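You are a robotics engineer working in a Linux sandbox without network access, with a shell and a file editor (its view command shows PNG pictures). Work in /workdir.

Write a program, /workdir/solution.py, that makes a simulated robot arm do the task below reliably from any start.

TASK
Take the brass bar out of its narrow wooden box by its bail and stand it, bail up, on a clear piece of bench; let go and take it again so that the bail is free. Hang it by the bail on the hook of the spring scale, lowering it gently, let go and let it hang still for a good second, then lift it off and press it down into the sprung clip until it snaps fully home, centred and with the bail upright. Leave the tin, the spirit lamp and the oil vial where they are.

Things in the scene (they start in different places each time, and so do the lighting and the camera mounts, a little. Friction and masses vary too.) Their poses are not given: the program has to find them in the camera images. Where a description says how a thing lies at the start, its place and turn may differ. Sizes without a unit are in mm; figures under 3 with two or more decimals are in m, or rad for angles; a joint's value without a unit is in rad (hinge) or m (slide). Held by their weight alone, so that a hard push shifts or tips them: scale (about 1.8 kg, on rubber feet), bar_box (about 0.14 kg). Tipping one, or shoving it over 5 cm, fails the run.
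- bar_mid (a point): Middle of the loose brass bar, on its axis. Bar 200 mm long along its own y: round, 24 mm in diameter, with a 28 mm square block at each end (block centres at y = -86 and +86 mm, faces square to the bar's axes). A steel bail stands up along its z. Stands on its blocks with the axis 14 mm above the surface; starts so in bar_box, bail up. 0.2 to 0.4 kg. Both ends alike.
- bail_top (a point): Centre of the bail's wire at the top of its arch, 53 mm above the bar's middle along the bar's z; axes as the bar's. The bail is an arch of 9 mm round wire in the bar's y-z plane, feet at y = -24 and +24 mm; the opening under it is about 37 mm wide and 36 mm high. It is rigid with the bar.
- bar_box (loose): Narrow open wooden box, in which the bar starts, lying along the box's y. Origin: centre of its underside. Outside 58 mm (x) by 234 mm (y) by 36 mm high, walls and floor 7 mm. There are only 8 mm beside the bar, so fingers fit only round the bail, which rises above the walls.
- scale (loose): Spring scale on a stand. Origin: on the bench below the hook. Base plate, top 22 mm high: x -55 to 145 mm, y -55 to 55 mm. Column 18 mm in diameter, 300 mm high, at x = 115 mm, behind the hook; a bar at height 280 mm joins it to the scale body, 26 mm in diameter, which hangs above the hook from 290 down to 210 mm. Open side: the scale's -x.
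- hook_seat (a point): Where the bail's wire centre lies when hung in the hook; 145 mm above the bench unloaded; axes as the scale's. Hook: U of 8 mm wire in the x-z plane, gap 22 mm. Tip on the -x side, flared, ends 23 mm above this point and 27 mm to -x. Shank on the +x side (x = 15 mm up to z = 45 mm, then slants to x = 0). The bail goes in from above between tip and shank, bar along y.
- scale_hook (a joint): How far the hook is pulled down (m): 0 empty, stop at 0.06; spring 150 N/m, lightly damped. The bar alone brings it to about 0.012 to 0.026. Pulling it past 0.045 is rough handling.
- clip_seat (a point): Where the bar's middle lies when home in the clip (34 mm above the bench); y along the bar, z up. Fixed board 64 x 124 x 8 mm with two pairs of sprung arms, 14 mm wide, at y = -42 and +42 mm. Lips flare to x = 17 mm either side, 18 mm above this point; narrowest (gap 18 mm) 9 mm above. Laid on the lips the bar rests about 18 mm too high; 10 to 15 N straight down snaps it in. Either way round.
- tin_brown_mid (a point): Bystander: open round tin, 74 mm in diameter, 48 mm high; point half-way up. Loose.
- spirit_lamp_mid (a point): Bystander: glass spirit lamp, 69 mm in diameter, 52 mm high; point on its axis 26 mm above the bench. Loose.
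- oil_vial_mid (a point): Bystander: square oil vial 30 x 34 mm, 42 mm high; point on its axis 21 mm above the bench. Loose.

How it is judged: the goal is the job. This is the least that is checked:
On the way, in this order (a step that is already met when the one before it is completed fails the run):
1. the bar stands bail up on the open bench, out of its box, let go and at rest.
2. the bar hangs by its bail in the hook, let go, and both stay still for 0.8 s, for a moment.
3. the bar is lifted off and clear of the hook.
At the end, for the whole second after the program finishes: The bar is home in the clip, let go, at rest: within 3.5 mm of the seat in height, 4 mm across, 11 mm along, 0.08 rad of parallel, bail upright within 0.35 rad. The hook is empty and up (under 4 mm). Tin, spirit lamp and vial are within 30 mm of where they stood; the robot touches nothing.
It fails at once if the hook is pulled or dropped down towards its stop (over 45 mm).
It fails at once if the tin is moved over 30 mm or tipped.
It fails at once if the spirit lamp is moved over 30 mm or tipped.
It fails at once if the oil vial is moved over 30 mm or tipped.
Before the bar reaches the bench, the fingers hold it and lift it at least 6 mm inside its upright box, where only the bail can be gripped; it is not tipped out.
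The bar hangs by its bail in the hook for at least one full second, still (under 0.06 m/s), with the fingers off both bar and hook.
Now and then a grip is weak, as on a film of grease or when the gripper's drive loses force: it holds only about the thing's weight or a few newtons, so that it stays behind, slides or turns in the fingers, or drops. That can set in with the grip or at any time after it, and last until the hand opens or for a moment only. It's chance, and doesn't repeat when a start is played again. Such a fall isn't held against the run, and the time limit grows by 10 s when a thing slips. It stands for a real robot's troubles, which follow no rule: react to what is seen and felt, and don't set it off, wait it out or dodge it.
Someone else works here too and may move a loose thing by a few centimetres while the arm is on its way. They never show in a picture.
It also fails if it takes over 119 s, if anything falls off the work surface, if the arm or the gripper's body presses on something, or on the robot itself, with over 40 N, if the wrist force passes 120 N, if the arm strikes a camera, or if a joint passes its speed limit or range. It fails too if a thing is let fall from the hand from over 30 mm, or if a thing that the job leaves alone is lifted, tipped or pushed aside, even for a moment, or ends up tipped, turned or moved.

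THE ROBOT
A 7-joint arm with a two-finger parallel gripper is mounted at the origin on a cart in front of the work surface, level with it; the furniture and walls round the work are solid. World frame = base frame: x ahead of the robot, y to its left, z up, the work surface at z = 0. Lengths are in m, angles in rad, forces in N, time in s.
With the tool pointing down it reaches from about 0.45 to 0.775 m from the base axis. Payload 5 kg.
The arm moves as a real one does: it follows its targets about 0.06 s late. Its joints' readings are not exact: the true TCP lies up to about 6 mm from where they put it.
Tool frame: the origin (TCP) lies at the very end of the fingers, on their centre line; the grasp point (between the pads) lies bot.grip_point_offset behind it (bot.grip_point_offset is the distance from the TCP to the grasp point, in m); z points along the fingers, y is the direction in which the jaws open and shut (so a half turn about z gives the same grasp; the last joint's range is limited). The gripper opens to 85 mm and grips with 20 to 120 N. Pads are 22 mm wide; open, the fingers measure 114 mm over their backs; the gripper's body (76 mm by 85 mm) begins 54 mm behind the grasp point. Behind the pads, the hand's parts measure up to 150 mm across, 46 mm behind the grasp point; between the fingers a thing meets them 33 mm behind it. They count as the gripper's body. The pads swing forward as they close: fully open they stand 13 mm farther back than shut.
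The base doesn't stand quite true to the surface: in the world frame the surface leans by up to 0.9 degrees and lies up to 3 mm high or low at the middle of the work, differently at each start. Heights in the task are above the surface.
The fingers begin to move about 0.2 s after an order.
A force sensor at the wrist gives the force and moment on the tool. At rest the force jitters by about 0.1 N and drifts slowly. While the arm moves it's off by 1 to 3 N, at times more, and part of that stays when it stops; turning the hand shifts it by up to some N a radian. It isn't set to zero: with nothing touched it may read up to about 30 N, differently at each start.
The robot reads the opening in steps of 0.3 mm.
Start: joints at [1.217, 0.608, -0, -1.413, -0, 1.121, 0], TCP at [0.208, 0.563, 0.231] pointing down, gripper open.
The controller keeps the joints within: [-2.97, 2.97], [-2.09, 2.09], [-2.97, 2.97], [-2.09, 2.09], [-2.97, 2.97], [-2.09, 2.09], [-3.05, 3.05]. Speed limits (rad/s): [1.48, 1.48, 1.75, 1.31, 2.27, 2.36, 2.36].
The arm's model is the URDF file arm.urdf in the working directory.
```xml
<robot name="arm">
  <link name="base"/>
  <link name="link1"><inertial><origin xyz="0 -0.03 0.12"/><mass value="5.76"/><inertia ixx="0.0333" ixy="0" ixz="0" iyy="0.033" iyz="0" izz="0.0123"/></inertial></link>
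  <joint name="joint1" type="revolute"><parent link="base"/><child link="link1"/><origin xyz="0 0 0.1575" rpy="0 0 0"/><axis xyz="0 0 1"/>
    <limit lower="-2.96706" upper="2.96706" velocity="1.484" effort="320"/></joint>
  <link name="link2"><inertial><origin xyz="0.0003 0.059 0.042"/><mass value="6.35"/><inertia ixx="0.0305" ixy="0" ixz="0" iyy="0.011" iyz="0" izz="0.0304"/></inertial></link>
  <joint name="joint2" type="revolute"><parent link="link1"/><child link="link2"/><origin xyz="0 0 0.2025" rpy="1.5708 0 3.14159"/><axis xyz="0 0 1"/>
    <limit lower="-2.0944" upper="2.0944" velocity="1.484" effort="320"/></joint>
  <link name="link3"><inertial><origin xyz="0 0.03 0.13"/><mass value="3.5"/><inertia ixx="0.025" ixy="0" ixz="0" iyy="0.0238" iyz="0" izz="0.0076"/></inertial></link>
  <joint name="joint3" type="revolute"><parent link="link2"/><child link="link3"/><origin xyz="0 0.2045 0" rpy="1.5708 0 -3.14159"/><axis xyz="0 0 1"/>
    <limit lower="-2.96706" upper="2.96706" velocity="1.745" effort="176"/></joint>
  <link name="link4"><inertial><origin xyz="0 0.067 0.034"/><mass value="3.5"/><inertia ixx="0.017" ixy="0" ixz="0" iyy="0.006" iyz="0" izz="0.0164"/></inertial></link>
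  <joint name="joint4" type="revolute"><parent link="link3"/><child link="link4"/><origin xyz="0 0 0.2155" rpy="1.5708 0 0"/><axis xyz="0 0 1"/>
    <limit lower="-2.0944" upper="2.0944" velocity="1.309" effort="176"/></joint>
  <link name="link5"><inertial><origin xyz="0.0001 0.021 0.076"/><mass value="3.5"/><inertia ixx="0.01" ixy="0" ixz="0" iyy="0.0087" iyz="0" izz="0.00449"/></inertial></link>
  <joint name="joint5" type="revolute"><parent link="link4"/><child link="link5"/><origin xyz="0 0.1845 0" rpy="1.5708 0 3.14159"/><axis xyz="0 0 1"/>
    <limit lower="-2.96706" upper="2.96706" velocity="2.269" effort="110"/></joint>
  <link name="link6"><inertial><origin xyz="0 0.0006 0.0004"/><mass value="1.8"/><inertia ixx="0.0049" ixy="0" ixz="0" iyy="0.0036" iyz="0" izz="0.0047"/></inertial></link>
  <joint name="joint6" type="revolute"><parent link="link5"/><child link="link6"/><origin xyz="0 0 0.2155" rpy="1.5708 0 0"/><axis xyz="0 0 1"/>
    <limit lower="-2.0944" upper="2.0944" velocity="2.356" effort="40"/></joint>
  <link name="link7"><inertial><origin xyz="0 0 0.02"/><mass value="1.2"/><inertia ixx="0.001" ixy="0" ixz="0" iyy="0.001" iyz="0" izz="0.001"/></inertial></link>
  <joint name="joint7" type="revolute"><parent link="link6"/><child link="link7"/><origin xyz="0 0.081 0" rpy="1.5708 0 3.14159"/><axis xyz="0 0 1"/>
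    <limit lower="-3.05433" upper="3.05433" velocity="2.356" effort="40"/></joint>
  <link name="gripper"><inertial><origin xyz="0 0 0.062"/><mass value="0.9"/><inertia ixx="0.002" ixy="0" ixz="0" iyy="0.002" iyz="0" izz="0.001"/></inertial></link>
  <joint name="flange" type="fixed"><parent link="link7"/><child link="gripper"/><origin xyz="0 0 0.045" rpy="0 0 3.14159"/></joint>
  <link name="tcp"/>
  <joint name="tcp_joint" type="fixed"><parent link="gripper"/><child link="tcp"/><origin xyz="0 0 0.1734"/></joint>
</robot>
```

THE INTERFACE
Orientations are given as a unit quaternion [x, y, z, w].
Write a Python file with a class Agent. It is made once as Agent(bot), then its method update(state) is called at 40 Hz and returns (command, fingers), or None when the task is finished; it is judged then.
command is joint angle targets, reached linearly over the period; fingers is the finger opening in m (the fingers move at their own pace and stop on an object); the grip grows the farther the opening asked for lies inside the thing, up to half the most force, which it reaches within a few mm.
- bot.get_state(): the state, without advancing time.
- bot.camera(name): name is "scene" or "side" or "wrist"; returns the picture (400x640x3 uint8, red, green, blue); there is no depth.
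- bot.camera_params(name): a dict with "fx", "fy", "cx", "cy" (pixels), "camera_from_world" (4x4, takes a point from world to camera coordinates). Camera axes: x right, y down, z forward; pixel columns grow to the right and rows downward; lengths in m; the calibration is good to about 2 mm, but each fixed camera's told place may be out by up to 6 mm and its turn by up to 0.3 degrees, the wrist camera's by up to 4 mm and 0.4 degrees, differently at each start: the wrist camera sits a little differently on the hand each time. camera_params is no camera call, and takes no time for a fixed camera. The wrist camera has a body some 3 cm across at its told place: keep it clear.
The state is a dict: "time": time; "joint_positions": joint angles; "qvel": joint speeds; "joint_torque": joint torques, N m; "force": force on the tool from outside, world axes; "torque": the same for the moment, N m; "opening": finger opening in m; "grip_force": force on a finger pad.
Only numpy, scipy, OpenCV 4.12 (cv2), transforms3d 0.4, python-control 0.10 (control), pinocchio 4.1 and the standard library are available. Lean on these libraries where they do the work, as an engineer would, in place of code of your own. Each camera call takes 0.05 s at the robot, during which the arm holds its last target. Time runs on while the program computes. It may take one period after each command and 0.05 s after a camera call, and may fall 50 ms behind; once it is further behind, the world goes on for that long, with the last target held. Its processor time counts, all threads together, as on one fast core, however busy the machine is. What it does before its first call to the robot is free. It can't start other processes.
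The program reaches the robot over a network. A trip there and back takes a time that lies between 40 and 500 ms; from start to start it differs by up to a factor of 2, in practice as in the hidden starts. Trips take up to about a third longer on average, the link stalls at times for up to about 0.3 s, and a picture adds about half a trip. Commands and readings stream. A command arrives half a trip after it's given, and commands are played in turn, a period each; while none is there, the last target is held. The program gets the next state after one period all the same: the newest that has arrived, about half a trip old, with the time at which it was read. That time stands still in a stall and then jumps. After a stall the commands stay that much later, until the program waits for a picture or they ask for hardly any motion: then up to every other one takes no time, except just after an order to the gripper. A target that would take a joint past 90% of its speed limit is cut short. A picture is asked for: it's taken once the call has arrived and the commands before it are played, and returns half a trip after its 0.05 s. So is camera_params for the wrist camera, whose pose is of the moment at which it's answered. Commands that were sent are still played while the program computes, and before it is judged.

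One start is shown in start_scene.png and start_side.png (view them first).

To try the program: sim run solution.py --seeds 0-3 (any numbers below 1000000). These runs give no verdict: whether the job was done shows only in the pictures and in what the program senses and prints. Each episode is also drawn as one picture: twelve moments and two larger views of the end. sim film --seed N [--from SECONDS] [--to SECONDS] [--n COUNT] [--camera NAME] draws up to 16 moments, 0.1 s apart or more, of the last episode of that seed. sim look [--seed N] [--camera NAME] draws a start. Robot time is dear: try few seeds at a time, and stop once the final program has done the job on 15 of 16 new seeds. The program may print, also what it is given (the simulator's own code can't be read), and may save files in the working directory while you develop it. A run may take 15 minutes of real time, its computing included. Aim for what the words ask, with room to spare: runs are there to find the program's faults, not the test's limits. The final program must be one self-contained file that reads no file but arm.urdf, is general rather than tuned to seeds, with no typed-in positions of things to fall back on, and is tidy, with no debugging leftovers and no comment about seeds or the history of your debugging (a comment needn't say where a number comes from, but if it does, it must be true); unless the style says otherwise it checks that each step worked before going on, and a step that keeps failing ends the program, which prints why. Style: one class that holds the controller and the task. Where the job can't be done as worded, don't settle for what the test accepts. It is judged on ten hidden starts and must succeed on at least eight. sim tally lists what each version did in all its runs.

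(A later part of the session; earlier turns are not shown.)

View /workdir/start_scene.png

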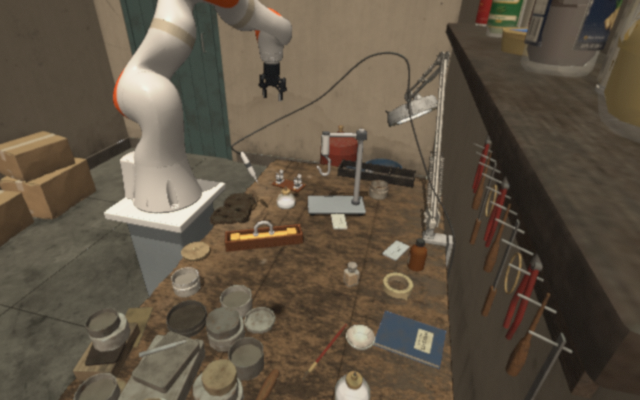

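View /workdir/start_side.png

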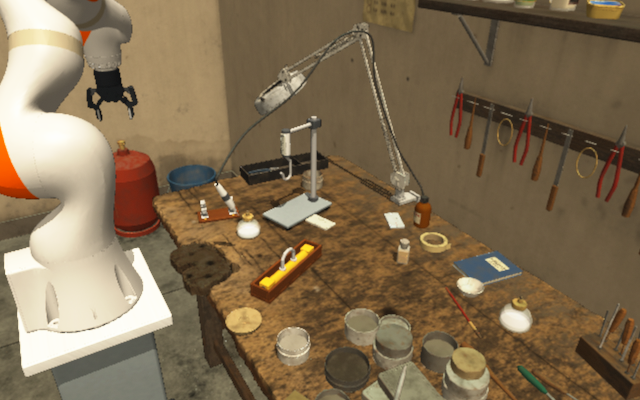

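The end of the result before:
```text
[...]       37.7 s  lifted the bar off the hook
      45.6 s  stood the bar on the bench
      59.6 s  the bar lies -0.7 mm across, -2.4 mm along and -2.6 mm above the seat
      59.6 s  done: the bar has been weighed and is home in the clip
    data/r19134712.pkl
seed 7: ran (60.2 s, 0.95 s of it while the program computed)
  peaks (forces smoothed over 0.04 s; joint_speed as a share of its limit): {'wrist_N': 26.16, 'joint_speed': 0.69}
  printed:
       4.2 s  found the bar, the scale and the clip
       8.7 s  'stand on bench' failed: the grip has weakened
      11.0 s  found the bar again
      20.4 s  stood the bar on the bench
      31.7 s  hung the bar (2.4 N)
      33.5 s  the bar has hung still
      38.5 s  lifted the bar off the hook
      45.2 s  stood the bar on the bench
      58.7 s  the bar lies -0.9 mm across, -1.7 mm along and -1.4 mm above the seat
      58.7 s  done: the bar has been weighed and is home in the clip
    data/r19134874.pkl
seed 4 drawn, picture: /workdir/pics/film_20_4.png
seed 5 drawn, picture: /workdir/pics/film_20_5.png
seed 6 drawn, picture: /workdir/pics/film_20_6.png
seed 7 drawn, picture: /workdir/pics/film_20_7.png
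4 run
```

```bash
cd /workdir; python dev/show.py trace r19139271 54.5 60.5 4;  for r in r19136432 r19139271 r19134712 r19134874; do echo $r; python dev/show.py pics $r | awk '/HOOK/{c++} c==1' | head -5; python dev/show.py phases $r | awk '$NF>33'; done
```

View /workdir/pics/film_20_5.png

```text
54.60 [446.5 168.5  98.4] 96.5 [ -0.  -15.5  -4.9] [ 0.81 -0.25  0.17] 6.7 60 press_into_clip/press_down
54.69 [446.5 168.5  98.3] 96.4 [ -0.2 -15.3  -4.3] [ 0.81 -0.25  0.18] 6.7 60 press_into_clip/press_down
54.80 [446.5 168.5  97.3] 95.5 [  0.1 -15.2  -4.8] [ 0.8  -0.25  0.17] 6.7 60 press_into_clip/press_down
54.84 [446.5 168.5  96.9] 95.0 [ -0.  -15.2  -4.7] [ 0.8  -0.25  0.18] 6.7 60 press_into_clip/press_down
55.00 [446.5 168.5  96.2] 94.7 [  0.4 -15.5  -4.7] [ 0.83 -0.25  0.18] 6.7 60 press_into_clip/press_down
55.10 [446.5 168.5  96.1] 94.1 [  0.  -15.5  -4.6] [ 0.87 -0.26  0.19] 6.7 60 press_into_clip/press_down
55.19 [446.5 168.5  95.7] 93.8 [ -0.1 -15.8  -4.4] [ 0.93 -0.28  0.2 ] 6.7 60 press_into_clip/press_down
55.30 [446.4 168.4  94.9] 93.0 [ -0.3 -16.4  -4.5] [ 1.06 -0.29  0.22] 6.7 60 press_into_clip/press_down
55.40 [446.5 168.4  94.2] 92.3 [ -0.3 -16.6  -4.4] [ 1.16 -0.32  0.24] 6.7 60 press_into_clip/press_down
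55.50 [446.5 168.4  93.7] 92.2 [ -0.1 -16.9  -2.9] [ 1.24 -0.33  0.26] 6.7 60 press_into_clip/press_down
55.60 [446.4 168.3  92.9] 91.9 [ -0.4 -17.5  -2.8] [ 1.34 -0.35  0.27] 6.7 60 press_into_clip/press_down
55.70 [446.5 168.3  92.3] 91.3 [ -0.6 -16.9  -2.4] [ 1.24 -0.33  0.25] 6.7 60 press_into_clip/press_down
55.80 [446.5 168.4  92.1] 91.1 [ -0.4 -17.1  -2.3] [ 1.28 -0.35  0.24] 6.7 60 press_into_clip/press_down
55.90 [446.5 168.4  91.9] 93.3 [ -0.4 -17.   -1. ] [ 1.32 -0.36  0.23] 6.7 61 press_into_clip/press_down/wait
56.00 [446.5 168.4  91.3] 93.3 [ -0.7 -17.5   0.8] [ 1.38 -0.38  0.14] 6.7 61 press_into_clip/go
56.10 [446.5 168.4  91.1] 92.8 [ -0.8 -17.6   1.4] [ 1.39 -0.38  0.12] 6.7 61 press_into_clip/go
56.20 [446.4 168.3  92.7] 90.3 [ -0.7 -17.5  -1.9] [ 1.34 -0.32  0.28] 6.7 60 press_into_clip/go
56.30 [446.5 168.4  93.3] 87.3 [ -0.5 -16.9  -4.2] [ 1.22 -0.3   0.25] 6.7 60 press_into_clip/go
56.40 [446.5 168.4  92.7] 84.3 [ -0.8 -17.1  -2.4] [ 1.35 -0.34  0.26] 6.7 60 press_into_clip/go
56.50 [446.5 168.4  90.3] 81.5 [ -0.1 -16.9   3.5] [ 1.28 -0.49  0.16] 6.7 61 press_into_clip/go
56.59 [446.6 168.5  87.6] 80.4 [  0.3 -17.    3.7] [ 1.22 -0.34  0.18] 6.7 61 press_into_clip/go
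56.70 [446.4 168.5  84.3] 80.3 [ -0.2 -16.8   0.1] [ 1.22 -0.26  0.18] 6.7 61 press_into_clip/go
56.80 [446.3 168.5  81.5] 80.3 [  0.1 -17.   -2.8] [ 1.21 -0.23  0.18] 6.7 60 ess_into_clip/press_down/settle/wait_for
56.90 [446.1 168.5  80.3] 80.2 [ -0.1 -16.8  -4.7] [ 1.21 -0.19  0.18] 6.7 60 press_into_clip/press_down
56.99 [446.1 168.5  80.2] 79.8 [ -0.3 -16.9  -5.3] [ 1.22 -0.16  0.18] 6.7 60 press_into_clip/press_down
57.10 [446.1 168.5  80.2] 79.4 [ -0.3 -16.9  -5.8] [ 1.23 -0.17  0.17] 6.7 60 press_into_clip/press_down
57.20 [446.1 168.5  80.1] 79.3 [ -0.4 -17.1  -4.9] [ 1.22 -0.18  0.18] 6.7 60 press_into_clip/press_down
57.29 [446.1 168.5  79.7] 78.9 [ -0.1 -16.8  -5.5] [ 1.23 -0.15  0.18] 6.7 60 press_into_clip/press_down
57.40 [446.1 168.5  79.3] 78.5 [ -0.4 -17.   -5.8] [ 1.22 -0.14  0.18] 6.7 60 press_into_clip/press_down
57.50 [446.1 168.5  79.1] 78.3 [ -0.3 -16.9  -5.9] [ 1.21 -0.14  0.17] 6.7 60 press_into_clip/press_down
57.59 [446.1 168.5  78.8] 78.0 [ -0.5 -17.1  -6.7] [ 1.22 -0.12  0.18] 6.7 60 press_into_clip/press_down
57.70 [446.1 168.5  78.3] 77.5 [ -0.5 -16.9  -7.3] [ 1.21 -0.11  0.17] 6.7 60 press_into_clip/press_down
57.80 [446.1 168.5  78.1] 77.3 [ -0.5 -16.9  -7.3] [ 1.22 -0.12  0.17] 6.7 60 press_into_clip/press_down
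57.90 [446.1 168.5  77.8] 77.0 [ -0.2 -16.7  -8.1] [ 1.22 -0.08  0.18] 6.7 60 press_into_clip/press_down
57.99 [446.  168.5  77.4] 76.5 [ -0.5 -17.   -8.4] [ 1.21 -0.07  0.18] 6.7 60 press_into_clip/press_down
58.09 [446.  168.5  77.1] 76.3 [ -0.6 -16.9  -8.4] [ 1.21 -0.06  0.18] 6.7 60 press_into_clip/press_down
58.20 [446.  168.4  76.7] 75.9 [ -0.9 -16.8  -9. ] [ 1.21 -0.06  0.17] 6.7 60 press_into_clip/press_down
58.30 [446.  168.4  76.3] 75.5 [ -1.2 -17.4  -9.1] [ 1.31 -0.04  0.19] 6.7 60 press_into_clip/press_down
58.39 [445.9 168.4  76.1] 75.2 [ -1.2 -17.2  -9.2] [ 1.33 -0.03  0.2 ] 6.7 60 press_into_clip/press_down
58.49 [445.9 168.4  75.7] 74.9 [ -1.2 -17.   -9.3] [ 1.36 -0.05  0.21] 6.7 60 press_into_clip/press_down
58.60 [445.9 168.4  75.3] 74.5 [ -1.6 -17.4  -9.2] [ 1.42 -0.09  0.23] 6.7 60 press_into_clip/press_down
58.70 [445.9 168.4  75. ] 74.2 [ -1.2 -17.1  -8.3] [ 1.36 -0.1   0.22] 6.7 60 press_into_clip/press_down
58.79 [446.  168.4  74.7] 73.9 [ -1.2 -17.   -8.7] [ 1.29 -0.17  0.21] 6.7 60 press_into_clip/press_down
58.89 [446.  168.5  74.3] 73.5 [ -0.9 -16.6  -7.6] [ 1.26 -0.18  0.19] 6.7 60 press_into_clip/press_down
59.00 [446.  168.4  74. ] 73.2 [ -1.5 -17.5  -5.5] [ 1.38 -0.21  0.16] 6.7 60 press_into_clip/press_down
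59.09 [446.1 168.5  73.8] 73.1 [ -1.3 -17.7  -3.4] [ 1.43 -0.23  0.12] 6.7 60 press_into_clip/press_down
59.13 [446.1 168.5  73.7] 73.1 [ -1.6 -17.   -0.7] [ 1.32 -0.21  0.16] 6.7 61 press_into_clip/press_down
59.29 [446.3 168.6  73.3] 72.6 [ -3.1 -16.2  10.7] [1.34 0.11 0.18] 6.7 62 press_into_clip/press_down
59.40 [446.3 168.7  73.3] 72.4 [ -3.8 -16.   13.5] [1.34 0.24 0.18] 6.7 62 press_into_clip/press_down
59.50 [446.4 168.7  73.3] 72.3 [ -4.3 -16.   16.6] [1.35 0.28 0.19] 6.7 63 press_into_clip/press_down
59.60 [446.5 168.8  73.1] 73.5 [ -6.6 -14.4  32.4] [1.32 0.78 0.19] 6.7 64 press_into_clip/press_down/wait
59.70 [446.6 168.9  73.1] 73.5 [ -7.5 -14.5  35.4] [1.34 0.95 0.19] 6.7 65 press_into_clip/release/wait_for
59.79 [446.6 169.   73. ] 73.5 [ -8.4 -13.9  39.7] [1.33 1.15 0.19] 6.7 65 press_into_clip/release/wait_for
59.90 [446.4 168.6  73.6] 73.5 [ -0.1 -17.6  -2.6] [ 1.29 -0.57  0.17] 6.7 60 press_into_clip/release/wait_for
60.00 [446.3 168.5  73.5] 73.5 [ -0.6 -17.   -0.7] [ 1.26 -0.45  0.18] 6.7 61 press_into_clip/release/wait_for
60.09 [446.3 168.5  73.5] 73.5 [ -0.  -16.8  -3.9] [ 1.17 -0.4   0.16] 8.1 16 press_into_clip/release/wait_for
60.18 [446.3 168.7  73.5] 73.5 [  0.1 -15.3  -2. ] [ 0.83 -0.24  0.18] 21.4 0 press_into_clip/release/wait_for
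60.30 [446.3 168.7  73.5] 73.5 [  0.2 -15.4  -1.7] [ 0.82 -0.24  0.18] 38.8 0 press_into_clip/look/go
60.39 [446.3 168.7  73.5] 81.6 [ -0.  -15.2  -1.9] [ 0.82 -0.23  0.18] 49.7 0 press_into_clip/look/go
60.50 [446.3 168.7  73.5] 112.8 [ -0.  -15.   -1.8] [ 0.82 -0.24  0.18] 50.0 0 press_into_clip/look/go
r19136432
12 27.8 HOOK 0.90 2 [648.4 127.1 -12. ] d [  0.1  -0.1 -16.2] [0. 0. 0.]
13 29.5 BAR 0.90 2 [648.3 126.8  74.1] d [-0.4 -0.1 -1.8] [0.3 0.5 0.5]
14 30.0 BAR 0.84 2 [648.5 126.7  74.4] d [ 0.1 -0.   0.3] [ 0.1 -0.1 -0.8]
15 30.6 BAR 0.85 2 [648.4 126.4  75. ] d [-0.  -0.4  0.5] [-0.4  0.1  0.3]
16 31.1 BAR 0.87 2 [648.4 126.2  74.7] d [ 0.  -0.2 -0.2] [ 0.  -0.   0.2]
r19139271
12 29.3 HOOK 0.90 2 [ 604.3 -103.6  -15.3] d [  0.1  -0.2 -14.2] [ 0.  0. -0.]
13 31.1 BAR 0.91 2 [ 603.1 -104.9   71.7] d [ 0.6 -0.2  1.3] [-0.6 -0.6  0.3]
14 31.7 BAR 0.90 2 [ 603.3 -104.8   71.6] d [-0.2 -0.  -0.1] [-0.2  0.2 -0.3]
15 32.2 BAR 0.91 2 [ 603.3 -104.9   71.5] d [ 0.   0.1 -0.1] [ 0.3 -0.   0.2]
16 32.8 BAR 0.91 2 [ 603.3 -104.9   71.7] d [-0.  -0.   0.1] [ 0. -0. -0.]
59.5 0.1 press_into_clip/press_down/wait dF 36
59.6 0.7 press_into_clip/release/wait_for dF 43
r19134712
12 29.0 HOOK 0.91 2 [628.7  -8.   -8.8] d [  0.   -0.5 -12.1] [ 0.  0. -0.]
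13 30.7 BAR 0.87 2 [628.7  -8.1  77.2] d [-0.3  0.2 -0.2] [ 1.2  0.2 -0.5]
14 31.3 BAR 0.87 2 [628.7  -8.3  77.6] d [-0.1 -0.1  0.3] [ 0.3  0.1 -0.1]
15 31.8 BAR 0.87 2 [628.7  -8.3  77.7] d [0.  0.  0.1] [ 0.1 -0.   0.1]
16 32.4 BAR 0.87 2 [628.7  -8.3  77.6] d [-0.  -0.  -0.1] [-0.1  0.   0. ]
r19134874
16 30.6 HOOK 0.86 2 [638.2 132.8  -6.5] d [  0.   -0.3 -12.3] [0. 0. 0.]
17 32.1 BAR 0.87 2 [636.8 131.4  80.1] d [-0.  -0.2 -1.7] [0.2 0.  0.1]
18 32.6 BAR 0.87 2 [636.8 131.1  80.2] d [-0.1 -0.3  0.2] [-0.3  0.2 -0.2]
19 33.0 BAR 0.86 2 [636.7 131.4  79.8] d [-0.   0.3 -0.5] [-0.  -0.1  0.2]
20 33.5 BAR 0.86 2 [636.7 131.4  79.9] d [0.  0.  0.2] [ 0.1  0.  -0.1]
```

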